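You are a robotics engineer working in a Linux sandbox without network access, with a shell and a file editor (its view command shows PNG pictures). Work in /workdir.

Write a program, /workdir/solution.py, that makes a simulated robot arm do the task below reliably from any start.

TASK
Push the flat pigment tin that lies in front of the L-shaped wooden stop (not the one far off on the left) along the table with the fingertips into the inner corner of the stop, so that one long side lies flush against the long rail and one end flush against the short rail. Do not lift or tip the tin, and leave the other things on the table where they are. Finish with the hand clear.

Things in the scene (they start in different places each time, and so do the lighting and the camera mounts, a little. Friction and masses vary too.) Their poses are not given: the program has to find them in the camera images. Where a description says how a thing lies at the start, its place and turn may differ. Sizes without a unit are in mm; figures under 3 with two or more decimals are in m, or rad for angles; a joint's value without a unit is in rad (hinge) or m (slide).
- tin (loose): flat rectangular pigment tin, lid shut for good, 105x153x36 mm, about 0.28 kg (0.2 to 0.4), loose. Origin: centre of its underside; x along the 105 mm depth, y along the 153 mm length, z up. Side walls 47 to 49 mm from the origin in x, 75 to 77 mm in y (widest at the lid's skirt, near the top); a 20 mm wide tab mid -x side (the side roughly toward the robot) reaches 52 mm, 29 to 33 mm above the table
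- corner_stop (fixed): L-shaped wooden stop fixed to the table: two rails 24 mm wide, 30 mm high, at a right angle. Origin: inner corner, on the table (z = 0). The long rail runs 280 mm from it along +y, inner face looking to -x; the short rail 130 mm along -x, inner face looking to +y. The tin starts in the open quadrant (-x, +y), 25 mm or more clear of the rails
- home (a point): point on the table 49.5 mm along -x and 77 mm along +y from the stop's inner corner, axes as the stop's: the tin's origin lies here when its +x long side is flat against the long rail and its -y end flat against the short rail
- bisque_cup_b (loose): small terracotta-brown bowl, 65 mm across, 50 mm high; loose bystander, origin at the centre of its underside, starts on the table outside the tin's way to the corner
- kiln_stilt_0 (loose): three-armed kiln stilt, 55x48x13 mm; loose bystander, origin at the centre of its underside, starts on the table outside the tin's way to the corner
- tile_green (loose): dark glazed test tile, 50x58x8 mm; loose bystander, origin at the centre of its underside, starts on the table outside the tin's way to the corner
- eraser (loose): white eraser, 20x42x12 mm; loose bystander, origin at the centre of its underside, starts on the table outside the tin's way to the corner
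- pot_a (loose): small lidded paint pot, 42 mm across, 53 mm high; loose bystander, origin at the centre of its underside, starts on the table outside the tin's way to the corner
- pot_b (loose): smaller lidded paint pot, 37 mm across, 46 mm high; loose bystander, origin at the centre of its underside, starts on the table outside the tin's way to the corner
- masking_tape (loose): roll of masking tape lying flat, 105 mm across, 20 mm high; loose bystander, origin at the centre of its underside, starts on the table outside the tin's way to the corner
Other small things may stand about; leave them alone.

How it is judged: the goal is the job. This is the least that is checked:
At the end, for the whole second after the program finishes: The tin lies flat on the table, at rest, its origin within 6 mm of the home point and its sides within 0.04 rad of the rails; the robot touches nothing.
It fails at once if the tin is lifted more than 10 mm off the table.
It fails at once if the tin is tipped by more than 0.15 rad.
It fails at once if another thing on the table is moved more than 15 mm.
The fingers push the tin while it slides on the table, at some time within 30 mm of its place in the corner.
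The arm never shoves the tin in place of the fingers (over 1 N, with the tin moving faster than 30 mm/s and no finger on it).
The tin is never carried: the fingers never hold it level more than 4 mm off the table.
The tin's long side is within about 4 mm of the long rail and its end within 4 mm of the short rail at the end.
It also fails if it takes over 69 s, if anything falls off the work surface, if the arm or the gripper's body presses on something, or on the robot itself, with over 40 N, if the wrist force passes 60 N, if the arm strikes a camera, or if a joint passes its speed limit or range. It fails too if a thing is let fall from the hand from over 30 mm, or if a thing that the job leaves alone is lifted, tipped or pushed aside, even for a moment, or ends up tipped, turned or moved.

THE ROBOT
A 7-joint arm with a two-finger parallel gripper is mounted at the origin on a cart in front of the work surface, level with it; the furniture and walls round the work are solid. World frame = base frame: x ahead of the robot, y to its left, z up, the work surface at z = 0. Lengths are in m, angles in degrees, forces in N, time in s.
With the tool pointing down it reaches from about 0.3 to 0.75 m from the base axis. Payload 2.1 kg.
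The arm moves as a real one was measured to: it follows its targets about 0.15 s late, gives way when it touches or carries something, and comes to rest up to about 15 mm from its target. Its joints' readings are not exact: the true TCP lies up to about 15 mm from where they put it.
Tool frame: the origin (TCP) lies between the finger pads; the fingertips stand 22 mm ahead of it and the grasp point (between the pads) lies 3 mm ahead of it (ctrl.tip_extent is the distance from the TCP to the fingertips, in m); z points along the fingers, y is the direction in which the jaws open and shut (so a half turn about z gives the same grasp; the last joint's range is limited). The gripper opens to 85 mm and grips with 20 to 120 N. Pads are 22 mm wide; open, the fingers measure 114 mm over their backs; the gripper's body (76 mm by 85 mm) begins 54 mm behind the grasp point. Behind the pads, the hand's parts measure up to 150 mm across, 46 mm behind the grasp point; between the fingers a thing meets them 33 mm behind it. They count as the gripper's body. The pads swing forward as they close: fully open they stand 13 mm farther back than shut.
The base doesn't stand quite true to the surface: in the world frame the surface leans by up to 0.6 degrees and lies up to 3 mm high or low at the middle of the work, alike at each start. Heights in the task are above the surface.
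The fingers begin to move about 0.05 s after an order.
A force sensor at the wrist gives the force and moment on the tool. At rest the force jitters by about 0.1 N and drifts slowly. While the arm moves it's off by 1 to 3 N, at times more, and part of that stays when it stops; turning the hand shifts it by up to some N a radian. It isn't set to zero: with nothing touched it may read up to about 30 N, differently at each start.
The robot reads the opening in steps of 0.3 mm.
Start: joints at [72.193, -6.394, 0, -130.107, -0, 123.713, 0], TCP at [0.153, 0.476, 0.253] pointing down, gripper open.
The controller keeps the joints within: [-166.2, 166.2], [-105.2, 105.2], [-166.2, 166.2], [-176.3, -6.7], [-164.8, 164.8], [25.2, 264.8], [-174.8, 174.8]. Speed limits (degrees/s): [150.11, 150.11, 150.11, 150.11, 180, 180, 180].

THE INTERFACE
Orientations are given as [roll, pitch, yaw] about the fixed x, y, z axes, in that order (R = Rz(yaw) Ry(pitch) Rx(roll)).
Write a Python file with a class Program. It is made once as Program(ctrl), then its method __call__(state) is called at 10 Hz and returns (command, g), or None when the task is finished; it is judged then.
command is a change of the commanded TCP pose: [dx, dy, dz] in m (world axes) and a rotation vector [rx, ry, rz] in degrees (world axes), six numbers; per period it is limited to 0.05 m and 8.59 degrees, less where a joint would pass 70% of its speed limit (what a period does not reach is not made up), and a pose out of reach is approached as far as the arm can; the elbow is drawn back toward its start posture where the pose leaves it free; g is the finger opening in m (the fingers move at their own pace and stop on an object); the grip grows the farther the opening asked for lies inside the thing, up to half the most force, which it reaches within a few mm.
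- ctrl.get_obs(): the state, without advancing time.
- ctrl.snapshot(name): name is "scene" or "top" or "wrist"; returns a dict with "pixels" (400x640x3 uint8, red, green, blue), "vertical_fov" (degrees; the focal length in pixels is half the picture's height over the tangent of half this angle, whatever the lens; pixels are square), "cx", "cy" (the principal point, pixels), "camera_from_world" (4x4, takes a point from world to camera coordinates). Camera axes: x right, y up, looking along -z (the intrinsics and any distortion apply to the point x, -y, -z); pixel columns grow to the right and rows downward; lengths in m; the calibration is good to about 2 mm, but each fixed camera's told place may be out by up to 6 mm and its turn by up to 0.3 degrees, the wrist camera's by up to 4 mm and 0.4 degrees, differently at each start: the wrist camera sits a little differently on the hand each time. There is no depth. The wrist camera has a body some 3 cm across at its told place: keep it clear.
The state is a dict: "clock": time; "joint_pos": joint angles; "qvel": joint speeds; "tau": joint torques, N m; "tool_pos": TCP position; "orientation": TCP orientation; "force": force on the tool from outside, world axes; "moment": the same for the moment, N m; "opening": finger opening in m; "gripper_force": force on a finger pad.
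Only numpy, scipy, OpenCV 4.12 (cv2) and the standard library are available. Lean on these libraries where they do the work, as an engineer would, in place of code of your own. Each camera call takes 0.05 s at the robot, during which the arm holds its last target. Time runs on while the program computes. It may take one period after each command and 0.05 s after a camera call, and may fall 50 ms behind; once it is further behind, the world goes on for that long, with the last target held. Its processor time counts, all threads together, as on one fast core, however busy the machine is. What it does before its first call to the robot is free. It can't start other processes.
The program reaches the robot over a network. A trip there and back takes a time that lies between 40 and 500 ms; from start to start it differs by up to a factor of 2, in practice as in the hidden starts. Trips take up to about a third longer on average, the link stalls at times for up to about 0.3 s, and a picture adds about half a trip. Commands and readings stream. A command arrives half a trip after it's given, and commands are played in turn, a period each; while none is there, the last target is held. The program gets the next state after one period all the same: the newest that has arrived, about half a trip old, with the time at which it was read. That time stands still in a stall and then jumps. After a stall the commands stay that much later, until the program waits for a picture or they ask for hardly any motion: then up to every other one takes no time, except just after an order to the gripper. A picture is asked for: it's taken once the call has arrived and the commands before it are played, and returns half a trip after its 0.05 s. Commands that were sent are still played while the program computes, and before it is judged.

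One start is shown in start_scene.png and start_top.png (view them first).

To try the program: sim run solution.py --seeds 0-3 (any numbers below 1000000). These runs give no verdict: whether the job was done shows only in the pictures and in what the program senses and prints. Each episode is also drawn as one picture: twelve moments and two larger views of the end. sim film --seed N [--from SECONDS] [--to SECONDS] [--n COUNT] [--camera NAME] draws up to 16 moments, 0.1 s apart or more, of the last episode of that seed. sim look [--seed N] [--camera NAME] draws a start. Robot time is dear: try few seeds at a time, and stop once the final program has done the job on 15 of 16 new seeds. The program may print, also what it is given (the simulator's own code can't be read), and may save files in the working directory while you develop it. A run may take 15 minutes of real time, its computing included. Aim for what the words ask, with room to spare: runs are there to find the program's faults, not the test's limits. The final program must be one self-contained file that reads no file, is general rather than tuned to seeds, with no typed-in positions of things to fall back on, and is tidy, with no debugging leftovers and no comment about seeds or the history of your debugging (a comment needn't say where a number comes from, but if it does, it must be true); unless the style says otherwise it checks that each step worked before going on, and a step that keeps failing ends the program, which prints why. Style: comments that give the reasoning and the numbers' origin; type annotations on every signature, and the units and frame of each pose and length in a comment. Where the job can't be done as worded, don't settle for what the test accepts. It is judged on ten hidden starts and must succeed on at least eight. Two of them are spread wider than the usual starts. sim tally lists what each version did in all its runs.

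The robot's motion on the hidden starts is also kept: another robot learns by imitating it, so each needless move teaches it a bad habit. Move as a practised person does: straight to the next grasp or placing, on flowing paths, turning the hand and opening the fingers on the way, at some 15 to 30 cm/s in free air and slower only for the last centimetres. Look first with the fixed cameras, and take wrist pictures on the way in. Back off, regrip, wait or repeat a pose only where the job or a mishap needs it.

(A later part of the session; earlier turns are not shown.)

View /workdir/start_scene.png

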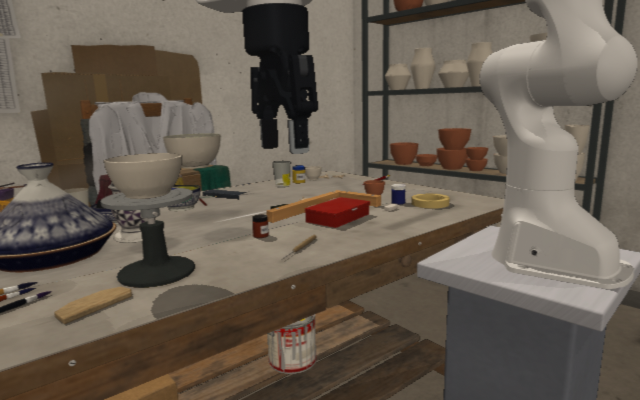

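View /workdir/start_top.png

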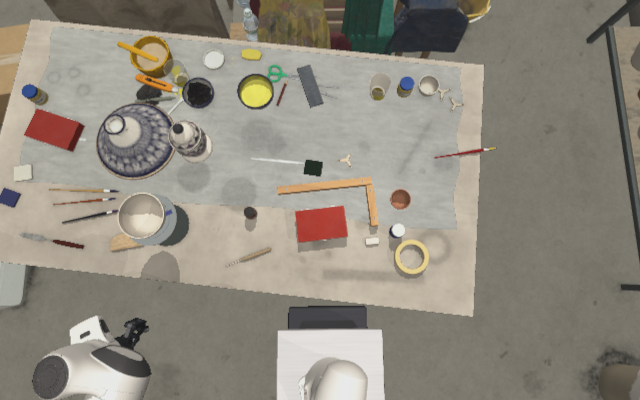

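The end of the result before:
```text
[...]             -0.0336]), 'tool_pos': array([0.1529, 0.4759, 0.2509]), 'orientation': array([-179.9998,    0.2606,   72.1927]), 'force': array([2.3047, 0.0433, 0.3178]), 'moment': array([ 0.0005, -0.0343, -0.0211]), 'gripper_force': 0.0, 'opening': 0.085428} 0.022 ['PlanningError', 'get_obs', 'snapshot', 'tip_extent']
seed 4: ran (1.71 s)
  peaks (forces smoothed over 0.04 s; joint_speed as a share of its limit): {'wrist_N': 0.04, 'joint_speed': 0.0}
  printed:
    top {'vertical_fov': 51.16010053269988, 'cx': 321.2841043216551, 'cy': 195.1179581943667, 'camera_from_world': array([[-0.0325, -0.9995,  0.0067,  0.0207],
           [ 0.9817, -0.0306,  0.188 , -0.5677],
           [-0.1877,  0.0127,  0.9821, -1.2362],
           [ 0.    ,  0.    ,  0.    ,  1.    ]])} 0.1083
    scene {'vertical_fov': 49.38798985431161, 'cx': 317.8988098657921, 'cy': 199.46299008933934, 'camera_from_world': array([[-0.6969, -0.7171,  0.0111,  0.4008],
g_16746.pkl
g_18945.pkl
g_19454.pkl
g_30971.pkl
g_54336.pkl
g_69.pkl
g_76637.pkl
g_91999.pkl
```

```bash
cd /workdir; cat > v1.py <<'E'
import pickle,glob,cv2,numpy as np,os
from scipy.spatial.transform import Rotation as R
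np.set_printoptions(precision=4,suppress=True)
def proj(s,P):
    T=s['camera_from_world'];c=P@T[:3,:3].T+T[:3,3];f=200/np.tan(np.radians(s['vertical_fov'])/2)
    return np.stack([s['cx']+f*c[...,0]/-c[...,2],s['cy']-f*c[...,1]/-c[...,2]],-1)
out=[]
for fn in sorted(glob.glob('data/g_*.pkl'),key=os.path.getmtime):
    d=pickle.load(open(fn,'rb'))
    X,Y=np.meshgrid(np.arange(.8,.2,-.0015),np.arange(.4,-.4,-.0015),indexing='ij')
    uv=proj(d['top'],np.stack([X,Y,X*0+.03],-1)).astype('f4')
    out.append(cv2.remap(d['top']['pixels'],uv,None,cv2.INTER_CUBIC)[...,::-1])
st=d['state'];T=np.eye(4);T[:3,:3]=R.from_euler('xyz',st['orientation'],degrees=True).as_matrix();T[:3,3]=st['tool_pos']
print(np.linalg.inv(T)@np.linalg.inv(d['wrist']['camera_from_world']))
for n in('top','scene'):print(np.linalg.inv(d[n]['camera_from_world'])[:3,3])
out.append(out[0]*0)
cv2.imwrite('m.png',np.vstack([np.hstack(out[i:i+3]) for i in (0,3,6)]))
E
python3 v1.py
```

View /workdir/m.png

```text
[[ 0.0003 -0.9533 -0.3021 -0.0771]
 [-1.     -0.0002 -0.0006 -0.0129]
 [ 0.0005  0.3021 -0.9533 -0.1205]
 [ 0.      0.      0.      1.    ]]
[0.3251 0.0296 1.3208]
[-0.2834  0.7987  0.2689]
```

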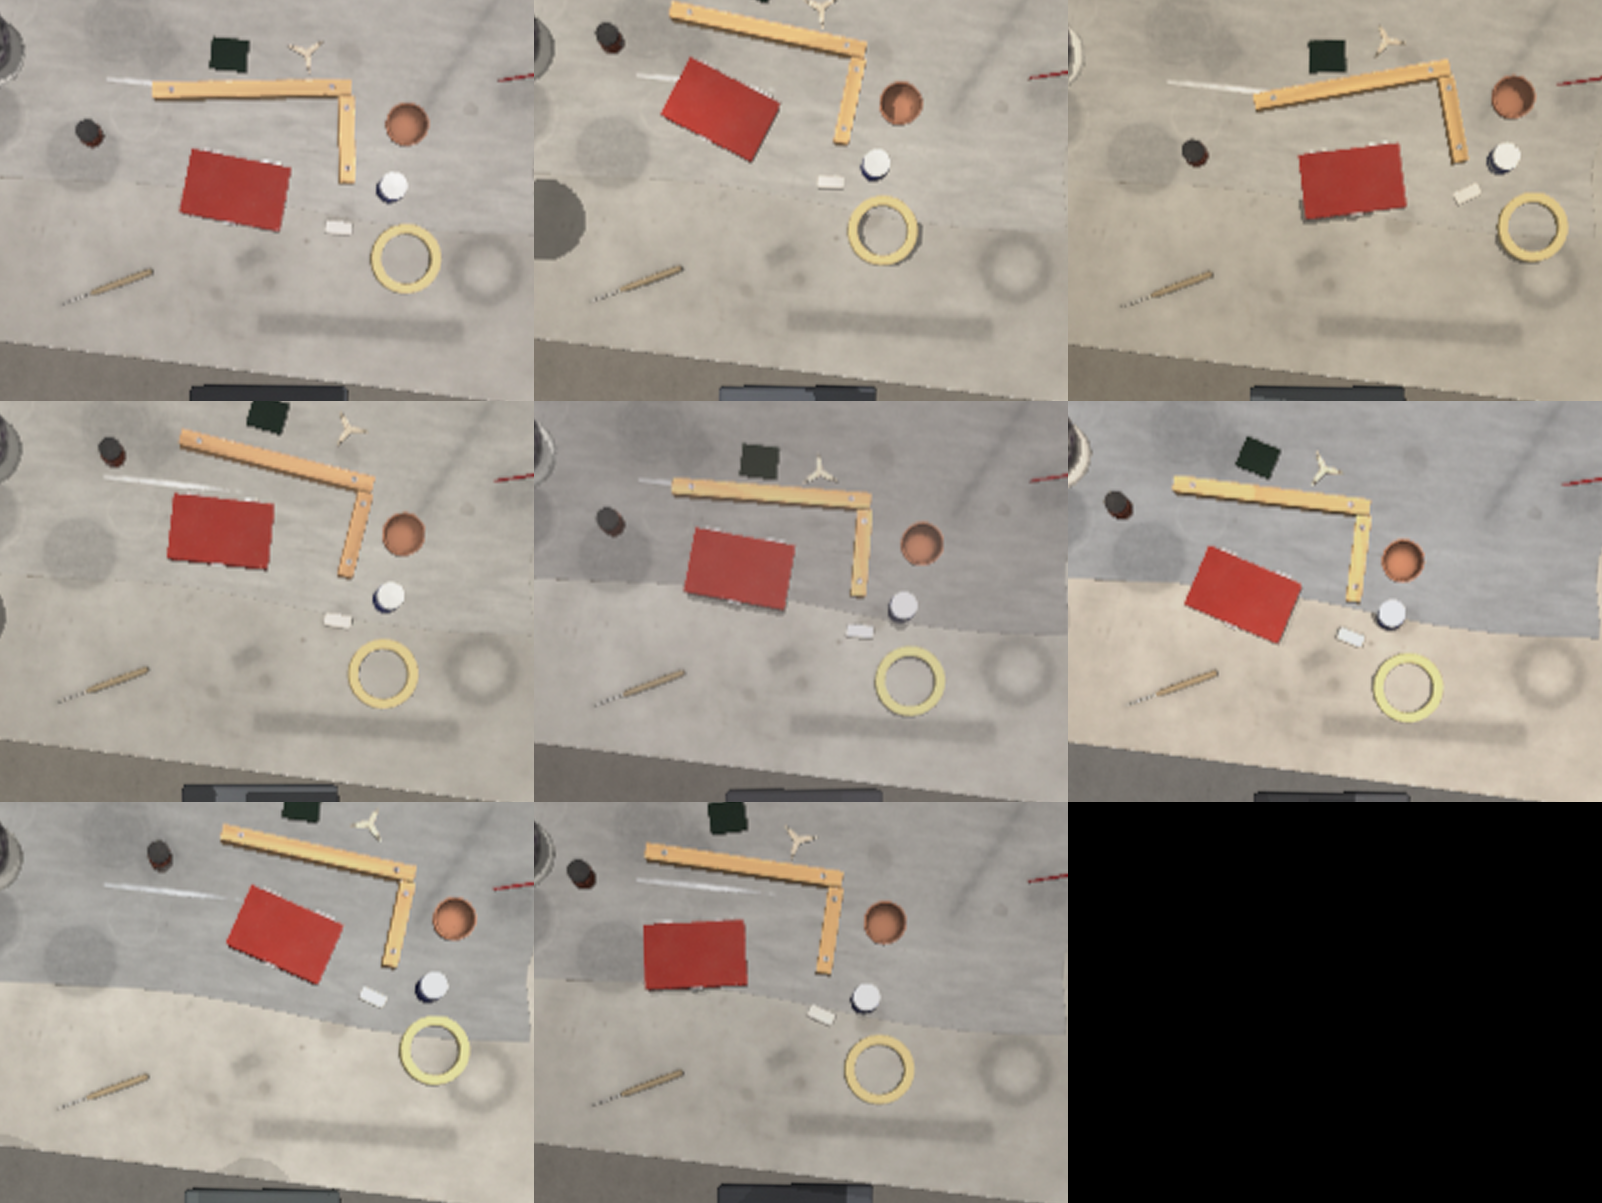

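```bash
cd /workdir; cat > vision_part.py <<'E'
from __future__ import annotations

from collections.abc import Generator
from dataclasses import dataclass
from typing import Any, Callable

import cv2
import numpy as np
from scipy.interpolate import BPoly
from scipy.optimize import least_squares
from scipy.spatial.transform import Rotation

Array = np.ndarray


class StepFailed(Exception):
    """A step did not work; the message says why."""


# ---------------------------------------------------------------- geometry

def turn(yaw: float) -> Array:
    """3x3 rotation by yaw (rad) about z."""
    c, s = np.cos(yaw), np.sin(yaw)
    return np.array([[c, -s, 0.0], [s, c, 0.0], [0.0, 0.0, 1.0]])


def place(pose: Array, points: Array) -> Array:
    """Points (m) given in the frame of a pose, in the frame the pose is given in."""
    return points @ turn(pose[3]).T + pose[:3]


def compose(pose: Array, local: Array) -> Array:
    """A pose given in the frame of `pose`, in the frame `pose` is given in."""
    return np.append(place(pose, local[:3]), pose[3] + local[3])


def relative(frame: Array, pose: Array) -> Array:
    """`pose` as seen from `frame`: the inverse of compose."""
    return np.append((pose[:3] - frame[:3]) @ turn(frame[3]), pose[3] - frame[3])


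def box(xs: tuple[float, ...], ys: tuple[float, ...], zs: tuple[float, ...]) -> Array:
    """Corners (m) of an axis-aligned box."""
    return np.array([[x, y, z] for x in xs for y in ys for z in zs])


# ---------------------------------------------------------------- vision

def redness(rgb: Array) -> Array:
    """About 0.6 on the tin, lit or shaded; under 0.25 on wood and table."""
    return (rgb[..., 0] - rgb[..., 1]) / (rgb[..., 0] + 15.0)


def woodiness(rgb: Array) -> Array:
    """About 0.3 on the stop, lit or shaded; 0.1 or less on table and tin."""
    return (np.minimum(rgb[..., 0], rgb[..., 1]) - rgb[..., 2]) / (rgb[..., 1] + 15.0)


@dataclass(frozen=True)
class Model:
    """A thing as convex parts (corners in m, in its own frame) and its colour measure."""
    name: str
    parts: tuple[Array, ...]
    colour: Callable[[Array], Array]
    min_step: float  # least fall of the colour measure across the thing's outline


TIN = Model("tin", (np.vstack([box((-0.049, 0.049), (-0.077, 0.077), (0.026, 0.036)),
                               box((-0.047, 0.047), (-0.075, 0.075), (0.0,))]),), redness, 0.15)
STOP = Model("stop", (box((0.0, 0.024), (-0.024, 0.280), (0.0, 0.030)),
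                      box((-0.130, 0.024), (-0.024, 0.0), (0.0, 0.030))), woodiness, 0.07)


class View:
    """A picture with its pinhole calibration."""

    def __init__(self, shot: dict[str, Any]) -> None:
        self.rgb = shot["pixels"].astype(np.float32)
        self.focal = self.rgb.shape[0] / 2 / np.tan(np.radians(shot["vertical_fov"]) / 2)  # px
        self.centre = np.array([shot["cx"], shot["cy"]])  # px
        self.from_world = np.asarray(shot["camera_from_world"])
        self.usable = np.ones(self.rgb.shape[:2], np.float32)

    def project(self, points: Array) -> Array:
        """World points (m) to pixels (column, row)."""
        p = points @ self.from_world[:3, :3].T + self.from_world[:3, 3]
        return self.centre + self.focal * p[..., :2] * [1, -1] / -p[..., 2:]


def sample(image: Array, pixels: Array) -> Array:
    """The image at a 2-D grid of pixels; zero outside it."""
    return cv2.remap(image, pixels.astype(np.float32), None, cv2.INTER_LINEAR)


def search(view: View, model: Model) -> Array:
    cell, half = 0.006, 0
    corners = np.vstack(model.parts)
    xs, ys = np.arange(0.2, 1.0, cell), np.arange(-0.55, 0.55, cell)
    grid = np.stack(np.meshgrid(xs, ys, [corners[:, 2].max()]), -1)[:, :, 0]
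    plan = sample(model.colour(view.rgb), view.project(grid))
    plan = np.clip(plan, 0, 5*model.min_step)
    best, pose = -1.0, np.zeros(4)
    for yaw in np.radians(np.arange(-60, 61, 4)):
        parts = [(part @ turn(yaw).T)[:, :2] for part in model.parts]
        low, high = np.vstack(parts).min(0) - 0.02, np.vstack(parts).max(0) + 0.02
        template = np.zeros(np.ceil((high - low) / cell).astype(int)[::-1], np.float32)
        for part in parts:
            cv2.fillConvexPoly(template, cv2.convexHull(np.rint((part - low) / cell * 16).astype(np.int32)), 1.0, shift=4)
        _, score, _, (i, j) = cv2.minMaxLoc(cv2.matchTemplate(plan, template, cv2.TM_CCOEFF_NORMED))
        if score > best:
            best, pose = score, np.array([xs[i] - low[0], ys[j] - low[1], 0.0, yaw])
    print(model.name,'score',round(best,2))
    if best < 0.4:
        raise StepFailed(f"the top camera shows no {model.name} within reach (best match {best:.2f})")
    return pose


def outline(view: View, model: Model, pose: Array) -> tuple[Array, Array]:
    """Points (m, model frame) every 5 mm along the silhouette, and its outward normals in the picture."""
    images = [view.project(place(pose, part)).astype(np.float32) for part in model.parts]
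    points, normals = [], []
    for part, image in zip(model.parts, images):
        hull = cv2.convexHull(image, returnPoints=False).ravel()
        for i, j in zip(hull, np.roll(hull, -1)):
            length = np.linalg.norm(part[j] - part[i])
            along = np.arange(0.008, length - 0.008, 0.005)[:, None] / length  # corners are rounded
            du, dv = (image[j] - image[i]) / np.linalg.norm(image[j] - image[i])
            points.append(part[i] + along * (part[j] - part[i]))
            normals.append(np.tile([dv, -du], (len(along), 1)))
    points, normals = np.vstack(points), np.vstack(normals)
    hulls = [cv2.convexHull(image) for image in images]
    beside = view.project(place(pose, points)) + 2 * normals
    free = [all(cv2.pointPolygonTest(hull, tuple(p), False) < 0 for hull in hulls) for p in beside]
    return points[free], normals[free]


def refine(view: View, model: Model, guess: Array, reaches: tuple[int, ...], free_height: bool) -> Array:
    colour = cv2.GaussianBlur(model.colour(view.rgb), (0, 0), 0.7)
    pose = guess.copy()
    prior = np.array([20.0, 20.0, 40.0 if free_height else 1e5, 10.0])
    for reach in reaches:
        points, normals = outline(view, model, pose)
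        steps = np.arange(-reach - 1.5, reach + 1.6, 0.25)
        rays = view.project(place(pose, points))[:, None] + steps[None, :, None] * normals[:, None]
        values, usable = sample(colour, rays), sample(view.usable, rays) > 0.99
        fall = (values[:, :-12] - values[:, 12:]) * (usable[:, :-12] & usable[:, 12:])
        found = fall.max(1) > model.min_step
        if found.sum() < 20:
            raise StepFailed(f"too little of the {model.name}'s outline is in the picture")
        edges = rays[np.arange(len(rays)), fall.argmax(1) + 6][found]
        points, normals = points[found], normals[found]

        def misses(p: Array) -> Array:
            return np.append(((view.project(place(p, points)) - edges) * normals).sum(1), prior * (p - guess))

        fit = least_squares(misses, pose, loss="soft_l1", f_scale=0.5, x_scale=[1e-3, 1e-3, 1e-3, 1e-2], ftol=1e-3, max_nfev=15)
        pose = fit.x
    view.dbg=getattr(view,'dbg',[])+[(edges,view.project(place(pose,outline(view,model,pose)[0])))]
    print(model.name,'n',found.sum(),'of',usable.all(1).sum(),'med',np.median(abs(fit.fun[:-4])).round(2),'fall',np.median(fall.max(1)[found]).round(2))
    return pose
E
cat > v2.py <<'E'
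import pickle,glob,os,time
from vision_part import *
cv2.setNumThreads(1)
np.set_printoptions(precision=4,suppress=True)
out=[]
for fn in sorted(glob.glob('data/g_*.pkl'),key=os.path.getmtime):
    d=pickle.load(open(fn,'rb'));t=time.process_time();v=View(d['top'])
    P=[refine(v,m,search(v,m),(4,2),False) for m in (TIN,STOP)]
    print(P,relative(P[1],P[0]),time.process_time()-t)
    im=cv2.resize(d['top']['pixels'][...,::-1],None,fx=3,fy=3,interpolation=cv2.INTER_CUBIC)
    for e,o in v.dbg:
        for p in o: cv2.circle(im,tuple(np.rint(p*3+1).astype(int)),0,(255,0,0),-1)
    out.append(im[340:760,700:1240])
out.append(out[0]*0)
cv2.imwrite('m.png',np.vstack([np.hstack(out[i:i+3]) for i in (0,3,6)]))
E
python3 v2.py
```

View /workdir/m.png

```text
tin score 0.91
tin n 95 of 95 med 0.28 fall 0.47
stop score 0.89
stop n 182 of 182 med 0.5 fall 0.2
[array([ 0.5156,  0.0472, -0.    , -0.1864]), array([ 0.6597, -0.1074, -0.    ,  0.0149])] [-0.1418  0.1568 -0.     -0.2012] 0.06810472300000003
tin score 0.94
tin n 94 of 94 med 0.5 fall 0.47
stop score 0.85
stop n 182 of 182 med 0.49 fall 0.21
[array([ 0.6373,  0.1207, -0.    , -0.4771]), array([ 0.7195, -0.0753, -0.    , -0.212 ])] [-0.1216  0.1744 -0.     -0.2651] 0.046049812000000134
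tin score 0.9
tin n 95 of 95 med 0.48 fall 0.47
stop score 0.87
stop n 183 of 183 med 0.54 fall 0.2
[array([ 0.5295, -0.0254, -0.    ,  0.1284]), array([ 0.6875, -0.1551, -0.    ,  0.1779])] [-0.1325  0.1555 -0.     -0.0495] 0.04601592200000004
tin score 0.92
tin n 95 of 95 med 0.5 fall 0.47
stop score 0.82
stop n 182 of 182 med 0.46 fall 0.18
[array([ 0.606 ,  0.0692, -0.    , -0.1104]), array([ 0.67  , -0.1376, -0.    , -0.2452])] [-0.1123  0.1851 -0.      0.1348] 0.04366837300000004
tin score 0.92
tin n 95 of 95 med 0.45 fall 0.41
stop score 0.87
stop n 182 of 182 med 0.51 fall 0.19
[array([ 0.5495,  0.0919, -0.    , -0.1827]), array([ 0.6422, -0.0843, -0.    , -0.0775])] [-0.1061  0.1685 -0.     -0.1052] 0.04643011199999991
tin score 0.92
tin n 95 of 95 med 0.47 fall 0.49
stop score 0.78
stop n 182 of 182 med 0.49 fall 0.25
[array([ 0.5103,  0.1376, -0.    , -0.3911]), array([ 0.633 , -0.0316, -0.    , -0.1258])] [-0.143   0.1525 -0.     -0.2654] 0.040574185000000096
tin score 0.93
tin n 95 of 95 med 0.51 fall 0.5
stop score 0.83
stop n 182 of 182 med 0.54 fall 0.22
[array([ 0.6023, -0.0268, -0.    , -0.4161]), array([ 0.6866, -0.2012, -0.    , -0.2176])] [-0.1199  0.1521 -0.     -0.1984] 0.037378754999999986
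tin score 0.9
tin n 95 of 95 med 0.48 fall 0.49
stop score 0.85
stop n 182 of 182 med 0.5 fall 0.23
[array([ 0.5721,  0.159 , -0.    ,  0.0469]), array([ 0.6774, -0.0411, -0.    , -0.147 ])] [-0.1335  0.1825 -0.      0.1939] 0.036412886000000144
```

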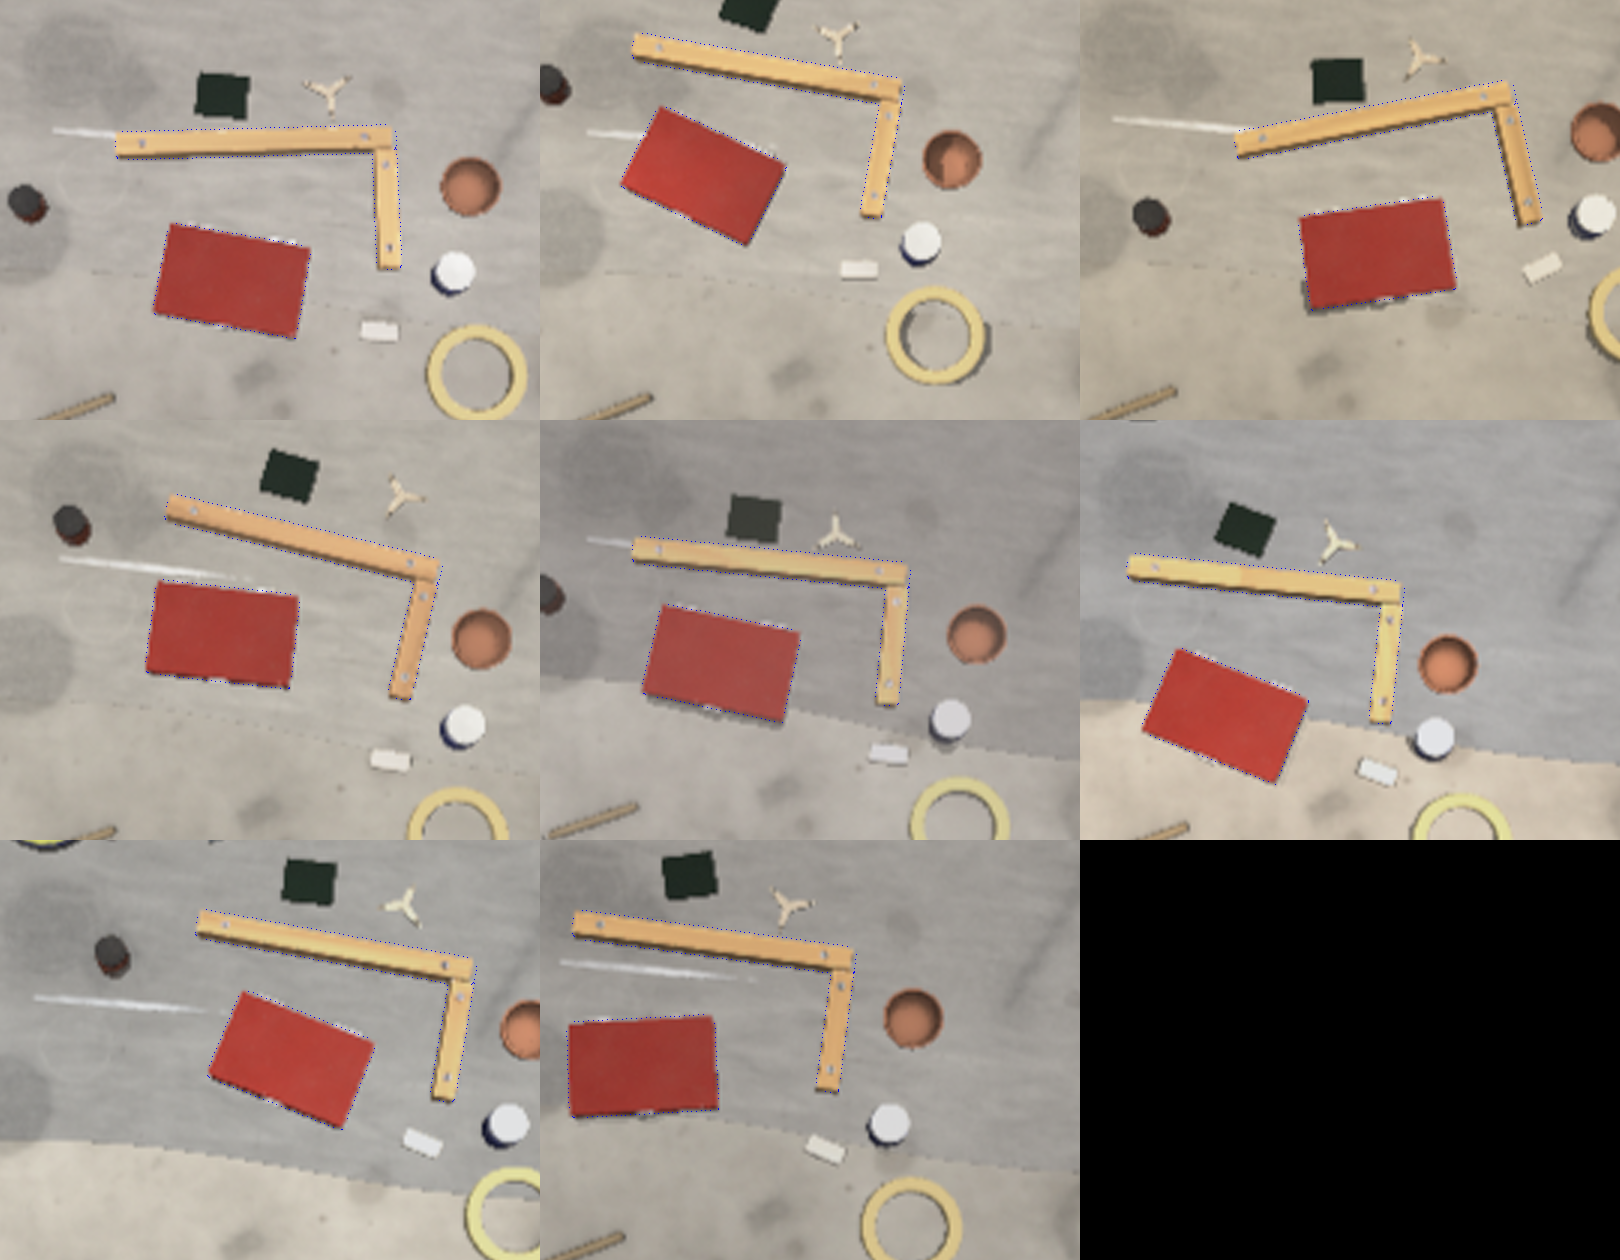

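```bash
cd /workdir; cat vision_part.py > probe.py; cat >> probe.py <<'E'
import pickle
np.set_printoptions(precision=4,suppress=True,linewidth=200)
class Program:
    def __init__(s,c):
        s.c=c;s.g=s.run();s.log=[];s.shots=[];s.op=.085
    def __call__(s,st):
        s.st=st
        return next(s.g,None)
    def send(s,p):
        d=p-s.cmd;s.cmd=p.copy();s.log.append((s.st,p.copy()))
        return [*d[:3],0,0,np.degrees(d[3])],s.op
    def go(s,p,T,hold):
        a=s.cmd.copy();n=int(T*10)
        for u in np.arange(1,n+1)/n: yield s.send(a+(p-a)*u*u*(3-2*u))
        for _ in range(hold): yield s.send(p)
    def snap(s):
        s.shots.append((s.c.snapshot('wrist'),s.c.get_obs()))
    def run(s):
        s.cmd=np.append(s.st['tool_pos'],np.radians(s.st['orientation'][2]))
        v=View(s.c.snapshot('top'))
        tin,stop=[refine(v,m,search(v,m),(4,2),False) for m in (TIN,STOP)]
        h=compose(tin,np.array([-.034,.057,0,np.radians(-40)]))
        yield from s.go(compose(h,np.array([-.06,0,.21,0])),2.6,0); s.snap()
        yield from s.go(s.cmd,.1,6); s.snap()
        s.op=.072
        yield from s.go(compose(h,np.array([-.02,0,.09,0])),1,8); s.snap()
        yield from s.go(compose(h,np.array([.08,0,.09,0])),2,8); s.snap()
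        yield from s.go(compose(h,np.array([0,0,.17,0])),1,8); s.snap()
        pickle.dump((s.log,s.shots,tin,stop),open('/workdir/data/p_%d.pkl'%(tin[0]*1000),'wb'))
E
sim run probe.py --seeds 2-3
cat > v3.py <<'E'
import pickle,glob,os,time
from vision_part import *
np.set_printoptions(precision=1,suppress=True,linewidth=200)
out=[]
for k,fn in enumerate(sorted(glob.glob('data/p_*.pkl'))):
    log,shots,tin,stop=pickle.load(open(fn,'rb'))
    for st,p in log[::1+2*k]: print('%.2f'%st['clock'],p[:3]*1e3,(st['tool_pos']-p[:3])*1e3,(st['orientation']-[180,0,np.degrees(p[3])]+180)%360-180,st['force']-log[0][0]['force'])
    out.append(np.vstack([s['pixels'][...,::-1] for s,_ in shots[1:]]))
cv2.imwrite('m.png',np.hstack(out))
E
python3 v3.py
```

View /workdir/m.png

```text
seed 2: ran (11.72 s)
  peaks (forces smoothed over 0.04 s; joint_speed as a share of its limit): {'wrist_N': 1.18, 'joint_speed': 0.27}
  printed:
    tin score 0.94
    tin n 94 of 94 med 0.5 fall 0.47
    stop score 0.85
    stop n 182 of 182 med 0.49 fall 0.21
seed 3: ran (11.87 s)
  peaks (forces smoothed over 0.04 s; joint_speed as a share of its limit): {'wrist_N': 1.1, 'joint_speed': 0.22}
  printed:
    tin score 0.91
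    tin n 95 of 95 med 0.28 fall 0.47
    stop score 0.89
    stop n 182 of 182 med 0.5 fall 0.2
seed 2 drawn, picture: /workdir/pics/film_10_2.png
seed 3 drawn, picture: /workdir/pics/film_10_3.png
2 run
0.00 [154.2 474.6 250.8] [-1.3  1.4  0.2] [0.  0.3 0.5] [0. 0. 0.]
0.21 [158.  470.5 250.3] [-5.1  5.4  0.7] [-0.   0.3  2.1] [-0.2  0.1  0.1]
0.32 [164.  464.1 249.4] [-11.1  11.8   1.5] [0.  0.3 4.5] [-0.2  0.1  0. ]
0.41 [172.1 455.5 248.3] [-19.   20.3   2.6] [-0.   0.3  7.8] [-0.5  0.3 -0.1]
0.52 [182.1 445.  247. ] [-25.6  29.2   3.3] [ 0.   0.3 11.2] [-1.2 -0.3  0.2]
0.62 [193.7 432.7 245.4] [-30.1  36.8   2.7] [ 0.   0.6 14. ] [-0.9  0.5  0.8]
0.72 [206.7 418.8 243.6] [-33.6  42.9   1.7] [ 0.1  1.  16.4] [-0.7  1.5 -0.4]
0.81 [221.  403.7 241.7] [-38.1  48.6   1.8] [ 0.1  1.3 18.8] [-0.2  1.  -1.7]
0.92 [236.3 387.5 239.6] [-40.9  51.1   2.6] [ 0.1  1.6 20.3] [-0.5  1.5 -0.7]
1.02 [252.5 370.3 237.4] [-44.4  53.5   3.8] [ 0.1  1.8 21.8] [-0.2  1.4 -0.3]
1.12 [269.2 352.6 235.2] [-46.9  54.9   4.8] [-0.  2. 23.] [ 0.8  0.6 -1.3]
1.21 [286.4 334.4 232.8] [-49.9  57.5   5.5] [-0.1  2.  24.4] [-0.1 -0.1 -0.7]
1.32 [303.8 315.9 230.5] [-49.7  56.8   5.5] [-0.3  2.  24.6] [-0.4 -0.   0.3]
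1.42 [321.2 297.5 228.1] [-50.3  57.    5.6] [-0.5  1.9 25. ] [ 0.7 -0.4  0.1]
1.52 [338.4 279.3 225.8] [-50.3  56.5   5.7] [-0.6  1.8 25.1] [-1.  -1.  -1.1]
1.61 [355.1 261.5 223.5] [-51.3  56.9   5.9] [-0.7  1.7 25.5] [-0.8 -0.9  1.7]
1.71 [371.3 244.4 221.3] [-50.3  55.2   6. ] [-0.7  1.6 25. ] [ 1.3 -0.4  0.9]
1.81 [386.6 228.2 219.2] [-49.1  52.6   6.4] [-0.7  1.4 24.2] [ 0.6 -0.9 -0.8]
1.91 [400.9 213.  217.3] [-47.9  49.1   7.6] [-0.6  1.3 23.2] [ 0.3 -1.5 -1.1]
2.02 [413.9 199.2 215.5] [-45.2  43.6   8.4] [-0.4  1.1 21.3] [-0.4  0.6  1. ]
2.11 [425.5 186.9 214. ] [-44.5  40.3   7.8] [-0.3  1.  20.2] [-1.2  0.   0.7]
2.22 [435.5 176.3 212.6] [-41.   33.8   5.9] [-0.2  0.8 17.9] [-0.2 -1.   0.1]
2.31 [443.6 167.8 211.5] [-37.6  29.6   5.2] [-0.2  0.7 16.2] [ 1.  -1.1 -0.7]
2.41 [449.6 161.3 210.7] [-31.8  23.6   4.7] [-0.2  0.5 13.7] [-0.4 -1.5  1.6]
2.51 [453.4 157.3 210.2] [-25.1  16.8   3.9] [-0.4  0.3 11. ] [-0.6 -1.4 -0.3]
2.62 [454.7 156.  210. ] [-17.2   8.7   2.5] [-0.5  0.1  7.7] [-0.1 -0.8 -1.2]
2.72 [454.7 156.  210. ] [-10.7   2.1   1.3] [-0.7 -0.   5. ] [ 0.5 -0.7 -0.6]
2.96 [454.7 156.  210. ] [-3.9 -4.2 -0.3] [-0.9 -0.2  1.9] [ 0.  -1.  -0.4]
3.06 [454.7 156.  210. ] [-3.9 -3.8 -0.3] [-0.9 -0.2  1.7] [-0.4 -0.8 -0.3]
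3.16 [454.7 156.  210. ] [-4.  -3.2 -0.2] [-0.9 -0.3  1.6] [-0.3 -0.7 -0.4]
3.26 [454.7 156.  210. ] [-4.  -3.2 -0.1] [-0.9 -0.3  1.6] [-0.2 -0.8 -0.1]
3.36 [454.7 156.  210. ] [-3.9 -3.5 -0. ] [-0.9 -0.3  1.6] [-0.3 -1.1 -0.4]
3.46 [454.7 156.  210. ] [-3.8 -3.7  0. ] [-0.9 -0.4  1.5] [-0.5 -0.9 -0.3]
3.56 [455.4 155.1 206.6] [-4.5 -2.8  3.5] [-0.9 -0.4  1.5] [-0.4 -0.9 -0.1]
3.80 [457.4 152.7 197.5] [-6.4 -0.4 12.7] [-0.9 -0.4  1.5] [-0.4 -0.8 -0.3]
3.90 [460.2 149.3 184.1] [-9.3  3.  26. ] [-0.9 -0.4  1.4] [-0.4 -0.7  0.1]
4.00 [463.7 145.1 167.8] [-12.4   6.3  40.7] [-1.  -0.4  1.3] [-0.4 -0.9  0.8]
4.09 [467.4 140.5 150. ] [-14.2   9.2  53.3] [-1.1 -0.4  1. ] [-0.4 -0.4  1.5]
4.20 [471.2 135.9 132.2] [-15.  10.  58.] [-1.2 -0.5  0.4] [ 1.3 -0.4  0.5]
4.30 [474.6 131.7 115.9] [-15.6   9.9  56.9] [-1.3 -0.5 -0.1] [ 0.4 -0.8  0.5]
4.39 [477.4 128.2 102.5] [-15.5   9.1  52.8] [-1.4 -0.5 -0.3] [-0.5 -0.8 -0.1]
4.49 [479.4 125.9  93.4] [-13.6   6.6  43.2] [-1.5 -0.5 -0.4] [-0.4 -0.1 -0.2]
4.59 [480.1 125.   90. ] [-10.7   3.1  29.3] [-1.5 -0.5 -0.5] [ 0.5 -0.7  0. ]
4.70 [480.1 125.   90. ] [-8.  -0.9 13.3] [-1.5 -0.5 -0.4] [ 0.3 -0.6  0.1]
4.80 [480.1 125.   90. ] [-6.4 -3.2  2.8] [-1.5 -0.5 -0.4] [-0.2 -0.8 -2. ]
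4.90 [480.1 125.   90. ] [-5.4 -4.  -2.3] [-1.4 -0.5 -0.4] [-0.6 -0.7 -1.1]
4.99 [480.1 125.   90. ] [-4.5 -3.4 -2.4] [-1.3 -0.5 -0.4] [-1.  -0.9 -0.3]
5.09 [480.1 125.   90. ] [-3.2 -2.4 -1.4] [-1.1 -0.5 -0.3] [-0.  -1.   0.1]
5.20 [480.1 125.   90. ] [-2.8 -2.1 -1.2] [-1.1 -0.5 -0.3] [-0.2 -0.8 -0.4]
5.30 [480.1 125.   90. ] [-2.9 -2.1 -1.3] [-1.1 -0.5 -0.4] [-0.3 -0.8 -0.5]
5.40 [480.1 125.   90. ] [-2.9 -2.1 -1.3] [-1.1 -0.4 -0.4] [-0.2 -0.7 -0.2]
5.50 [480.5 124.5  90. ] [-3.4 -1.4 -1.4] [-1.  -0.4 -0.4] [-0.3 -0.8 -0.4]
5.75 [481.9 122.8  90. ] [-4.8  0.4 -1.5] [-1.  -0.3 -0.4] [-0.  -0.7 -0.2]
5.84 [483.9 120.3  90. ] [-6.9  2.9 -1.5] [-1.  -0.3 -0.4] [-0.1 -0.9 -0.2]
5.95 [486.7 117.   90. ] [-9.4  5.9 -1.4] [-1.  -0.3 -0.5] [-0.1 -0.6 -0.3]
6.05 [490.  112.9  90. ] [-11.8   8.6  -1. ] [-0.9 -0.3 -0.6] [-0.7 -0.6  0. ]
6.14 [493.8 108.3  90. ] [-13.9  10.8  -0.4] [-0.8 -0.3 -0.6] [-0.5 -0.9 -0.3]
6.25 [497.9 103.2  90. ] [-15.4  11.9   0.8] [-0.7 -0.4 -0.7] [-0.7 -0.2  0.1]
6.35 [502.4  97.8  90. ] [-16.7  13.    1.7] [-0.5 -0.4 -0.7] [-0.6  0.2 -0.7]
6.45 [507.   92.1  90. ] [-17.6  13.9   2.2] [-0.4 -0.5 -0.7] [-0.3 -0.8 -0.2]
6.55 [511.8  86.3  90. ] [-18.   14.5   2.1] [-0.3 -0.6 -0.7] [-0.8 -0.4 -0.4]
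6.65 [516.5  80.5  90. ] [-18.   14.8   1.9] [-0.2 -0.7 -0.7] [-0.2  0.1 -0.6]
6.74 [521.1  74.9  90. ] [-17.9  15.2   1.7] [-0.1 -0.8 -0.6] [-0.1 -0.3 -0.2]
6.85 [525.6  69.4  90. ] [-16.7  14.3   1.5] [ 0.  -1.  -0.6] [-0.5 -0.6 -0.7]
6.94 [529.8  64.4  90. ] [-16.   14.    1.4] [ 0.1 -1.1 -0.6] [-0.4 -0.5 -0.3]
7.05 [533.5  59.7  90. ] [-14.2  12.3   1.3] [ 0.2 -1.2 -0.6] [ 0.2 -0.6 -0.1]
7.15 [536.9  55.7  90. ] [-12.5  10.8   1.2] [ 0.4 -1.4 -0.6] [ 0.5 -0.5 -1.1]
7.25 [539.6  52.4  90. ] [-10.6   9.    1. ] [ 0.5 -1.5 -0.5] [-0.1 -0.7 -0.3]
7.34 [541.7  49.8  90. ] [-8.7  7.3  0.8] [ 0.5 -1.6 -0.5] [-0.4 -1.2  0.1]
7.44 [543.   48.2  90. ] [-6.5  4.8  0.6] [ 0.6 -1.7 -0.5] [-0.5 -0.8 -0.4]
7.55 [543.4  47.7  90. ] [-3.8  1.8  0.5] [ 0.5 -1.7 -0.5] [-0.  -0.9 -0.6]
7.64 [543.4  47.7  90. ] [-1.7 -0.4  0.4] [ 0.5 -1.7 -0.5] [-0.4 -0.9 -0.2]
7.75 [543.4  47.7  90. ] [-0.1 -2.   0.2] [ 0.5 -1.6 -0.5] [-0.3 -0.8 -0.3]
7.85 [543.4  47.7  90. ] [ 0.6 -2.3  0.1] [ 0.5 -1.6 -0.5] [-0.3 -1.  -0.2]
7.94 [543.4  47.7  90. ] [ 0.6 -2.  -0.1] [ 0.5 -1.5 -0.5] [-0.4 -0.7 -0.1]
8.05 [543.4  47.7  90. ] [ 0.6 -1.5 -0.1] [ 0.5 -1.5 -0.5] [-0.3 -0.8 -0.1]
8.15 [543.4  47.7  90. ] [ 0.5 -1.3 -0.2] [ 0.6 -1.4 -0.5] [-0.3 -0.8 -0.2]
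8.25 [543.4  47.7  90. ] [ 0.5 -1.3 -0.2] [ 0.6 -1.4 -0.5] [-0.4 -0.7 -0.3]
8.34 [543.4  47.7  90. ] [ 0.6 -1.2 -0.2] [ 0.6 -1.4 -0.5] [-0.4 -1.  -0.3]
8.45 [542.   49.4  92.2] [ 2.  -2.8 -2.5] [ 0.6 -1.3 -0.5] [-0.4 -0.9 -0.3]
8.70 [538.2  54.1  98.3] [ 5.8 -7.3 -8.6] [ 0.7 -1.3 -0.5] [-0.4 -0.8 -0.4]
8.80 [532.5  61.  107.3] [ 11.5 -14.  -17.5] [ 0.7 -1.3 -0.5] [-0.5 -0.9 -0.3]
8.90 [525.6  69.4 118.2] [ 18.4 -20.8 -28.2] [ 0.7 -1.2 -0.3] [-0.1 -1.6 -0.7]
9.00 [518.1  78.6 130. ] [ 25.2 -25.5 -38.4] [ 0.7 -1.   0.1] [ 0.4 -1.8 -1.2]
9.10 [510.6  87.8 141.8] [ 31.  -27.4 -43.9] [ 0.7 -0.7  0.7] [ 1.  -0.9 -1.4]
9.20 [503.7  96.2 152.7] [ 34.8 -26.7 -43.3] [ 0.7 -0.4  1.1] [ 0.5 -1.1 -0.3]
9.29 [498.  103.1 161.7] [ 35.  -23.9 -39.9] [ 0.8 -0.2  1.2] [-0.3 -1.3  0.2]
9.40 [494.2 107.8 167.8] [ 29.8 -17.  -31.3] [0.8 0.  1.2] [-0.5 -0.8  0.4]
9.50 [492.8 109.5 170. ] [ 22.7  -9.5 -21.4] [0.8 0.1 1.2] [ 0.3 -1.7  1.1]
9.60 [492.8 109.5 170. ] [ 15.4  -2.6 -11.4] [0.9 0.2 1.2] [-0.5 -0.7  0.7]
9.70 [492.8 109.5 170. ] [10.2  1.6 -4.4] [0.9 0.2 1.1] [-0.7 -0.7  0.3]
9.80 [492.8 109.5 170. ] [ 7.3  2.8 -1.2] [1.  0.2 1.1] [-0.6 -0.3  0.4]
9.90 [492.8 109.5 170. ] [ 6.2  2.6 -1.3] [0.9 0.2 1.1] [ 0.  -0.7 -0.2]
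10.00 [492.8 109.5 170. ] [ 5.5  2.4 -2. ] [0.9 0.3 1.1] [-0.2 -1.  -0.5]
10.10 [492.8 109.5 170. ] [ 5.3  2.4 -2.1] [0.8 0.3 1.1] [ 0.  -0.6 -0.2]
10.20 [492.8 109.5 170. ] [ 5.3  2.4 -2.1] [0.8 0.3 1.1] [-0.3 -0.7 -0.1]
10.30 [492.8 109.5 170. ] [ 5.3  2.4 -2.1] [0.8 0.3 1.1] [-0.2 -1.  -0.1]
0.00 [154.8 474.9 250.8] [-2.   1.   0.2] [-0.   0.3  0.6] [0. 0. 0.]
0.39 [182.  461.1 248.3] [-28.3  14.6   2.6] [0.  0.3 8.8] [-0.9  0.3 -0.2]
0.69 [234.5 434.3 243.6] [-51.4  28.7   5. ] [ 0.1  0.6 18.1] [-0.1  0.9 -0.2]
1.00 [303.8 398.8 237.4] [-66.3  34.    6.6] [ 0.2  1.2 23.5] [-0.5  0.8  1. ]
1.29 [381.5 359.1 230.5] [-78.2  34.9   8.5] [ 0.2  0.9 27.2] [ 0.4 -2.   0.3]
1.59 [459.2 319.4 223.5] [-80.6  31.9   8.8] [ 0.1  0.3 27.6] [-0.4  1.9  0.1]
1.89 [528.5 284.  217.3] [-72.   25.7   8.5] [-0.4 -0.7 25.4] [-0.9 -0.4  1.6]
2.19 [581.  257.2 212.6] [-53.7  19.2   5.9] [ 0.7 -1.3 20.1] [-0.9  1.1 -0.1]
2.49 [608.1 243.3 210.2] [-27.1   8.4   2.1] [ 1.5 -1.3 11.8] [-1.2 -0.2 -0.1]
2.92 [610.1 242.3 210. ] [ 2.1 -3.9 -1.7] [ 1.1 -1.2  2. ] [-0.9  0.3 -0.3]
3.22 [610.1 242.3 210. ] [ 1.6 -0.8 -1.8] [ 1.1 -0.8  1.5] [-1.  -0.3  0.1]
3.52 [610.6 241.3 206.6] [1.3 1.5 0.9] [ 1.1 -0.2  1.3] [-0.5  0.   0.3]
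3.94 [615.5 229.3 167.8] [-3.7 13.7 38. ] [1.  0.3 1.1] [-0.5  0.7  1.1]
4.24 [622.2 213.4 115.9] [-10.5  14.3  52.9] [-1.2  0.2 -0. ] [-0.8 -0.2  0.5]
4.55 [625.5 205.4  90. ] [-6.7  5.2 22.2] [-1.4 -0.3 -1. ] [-1.   0.4 -0.7]
4.84 [625.5 205.4  90. ] [-2.6 -1.5 -2.6] [-1.2 -0.2 -1. ] [-0.7  0.3 -0.6]
5.14 [625.5 205.4  90. ] [-2.2  0.1 -2.9] [-1.  -0.  -0.7] [-1.  -0.1  0.2]
5.44 [625.8 204.7  90. ] [-2.3  0.4 -3.4] [-1.   0.  -0.4] [-1.2  0.2  0.3]
5.87 [629.5 195.8  90. ] [-5.7  8.6 -3.7] [-1.   0.  -0.2] [-1.2 -0.2  0.3]
6.17 [636.4 179.4  90. ] [-9.  14.9 -3.7] [-1.  -0.1 -0.8] [-1.1  0.3  0.3]
6.47 [644.8 159.3  90. ] [-10.9  17.7  -2.5] [-0.8 -0.1 -1.1] [-0.8  0.8  0.3]
6.77 [653.2 139.1  90. ] [-11.7  17.3  -0.7] [-0.6 -0.1 -1.1] [-0.   0.6 -0.2]
7.06 [660.1 122.7  90. ] [-11.4  14.2   1.2] [-0.3 -0.1 -1.1] [-0.9  0.2  0. ]
7.37 [663.8 113.8  90. ] [-7.6  7.   0.6] [-0.  -0.1 -1.1] [-1.3  0.3  0.1]
7.66 [664.1 113.1  90. ] [-3.6  0.1  0.4] [ 0.1 -0.1 -1.1] [-0.7 -0.1  0. ]
7.96 [664.1 113.1  90. ] [-3.2  0.4  0.3] [ 0.2 -0.1 -0.9] [-1.   0.   0.1]
8.27 [664.1 113.1  90. ] [-3.1  0.2  0.2] [ 0.2 -0.1 -0.8] [-1.1  0.2  0. ]
8.68 [657.4 129.1 107.3] [  3.6 -15.4 -17. ] [ 0.2 -0.1 -0.6] [-0.8 -0.1  0.1]
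8.98 [644.1 161.  141.8] [ 19.3 -28.7 -40.8] [1.2 0.4 0.6] [-1.1 -0.9 -0.5]
9.28 [634.1 184.9 167.8] [ 18.8 -17.6 -28.5] [1.3 0.6 1.2] [-0.6 -0.2 -0.6]
9.57 [633.2 187.  170. ] [ 8.8  3.  -4. ] [1.1 0.6 1.2] [-0.7 -0.1  0.2]
9.88 [633.2 187.  170. ] [ 6.8  4.  -2.8] [0.9 0.6 1.1] [-1.   0.2 -0.3]
10.18 [633.2 187.  170. ] [ 6.7  4.  -2.9] [0.8 0.6 1.1] [-1.  -0.3 -0.2]
```

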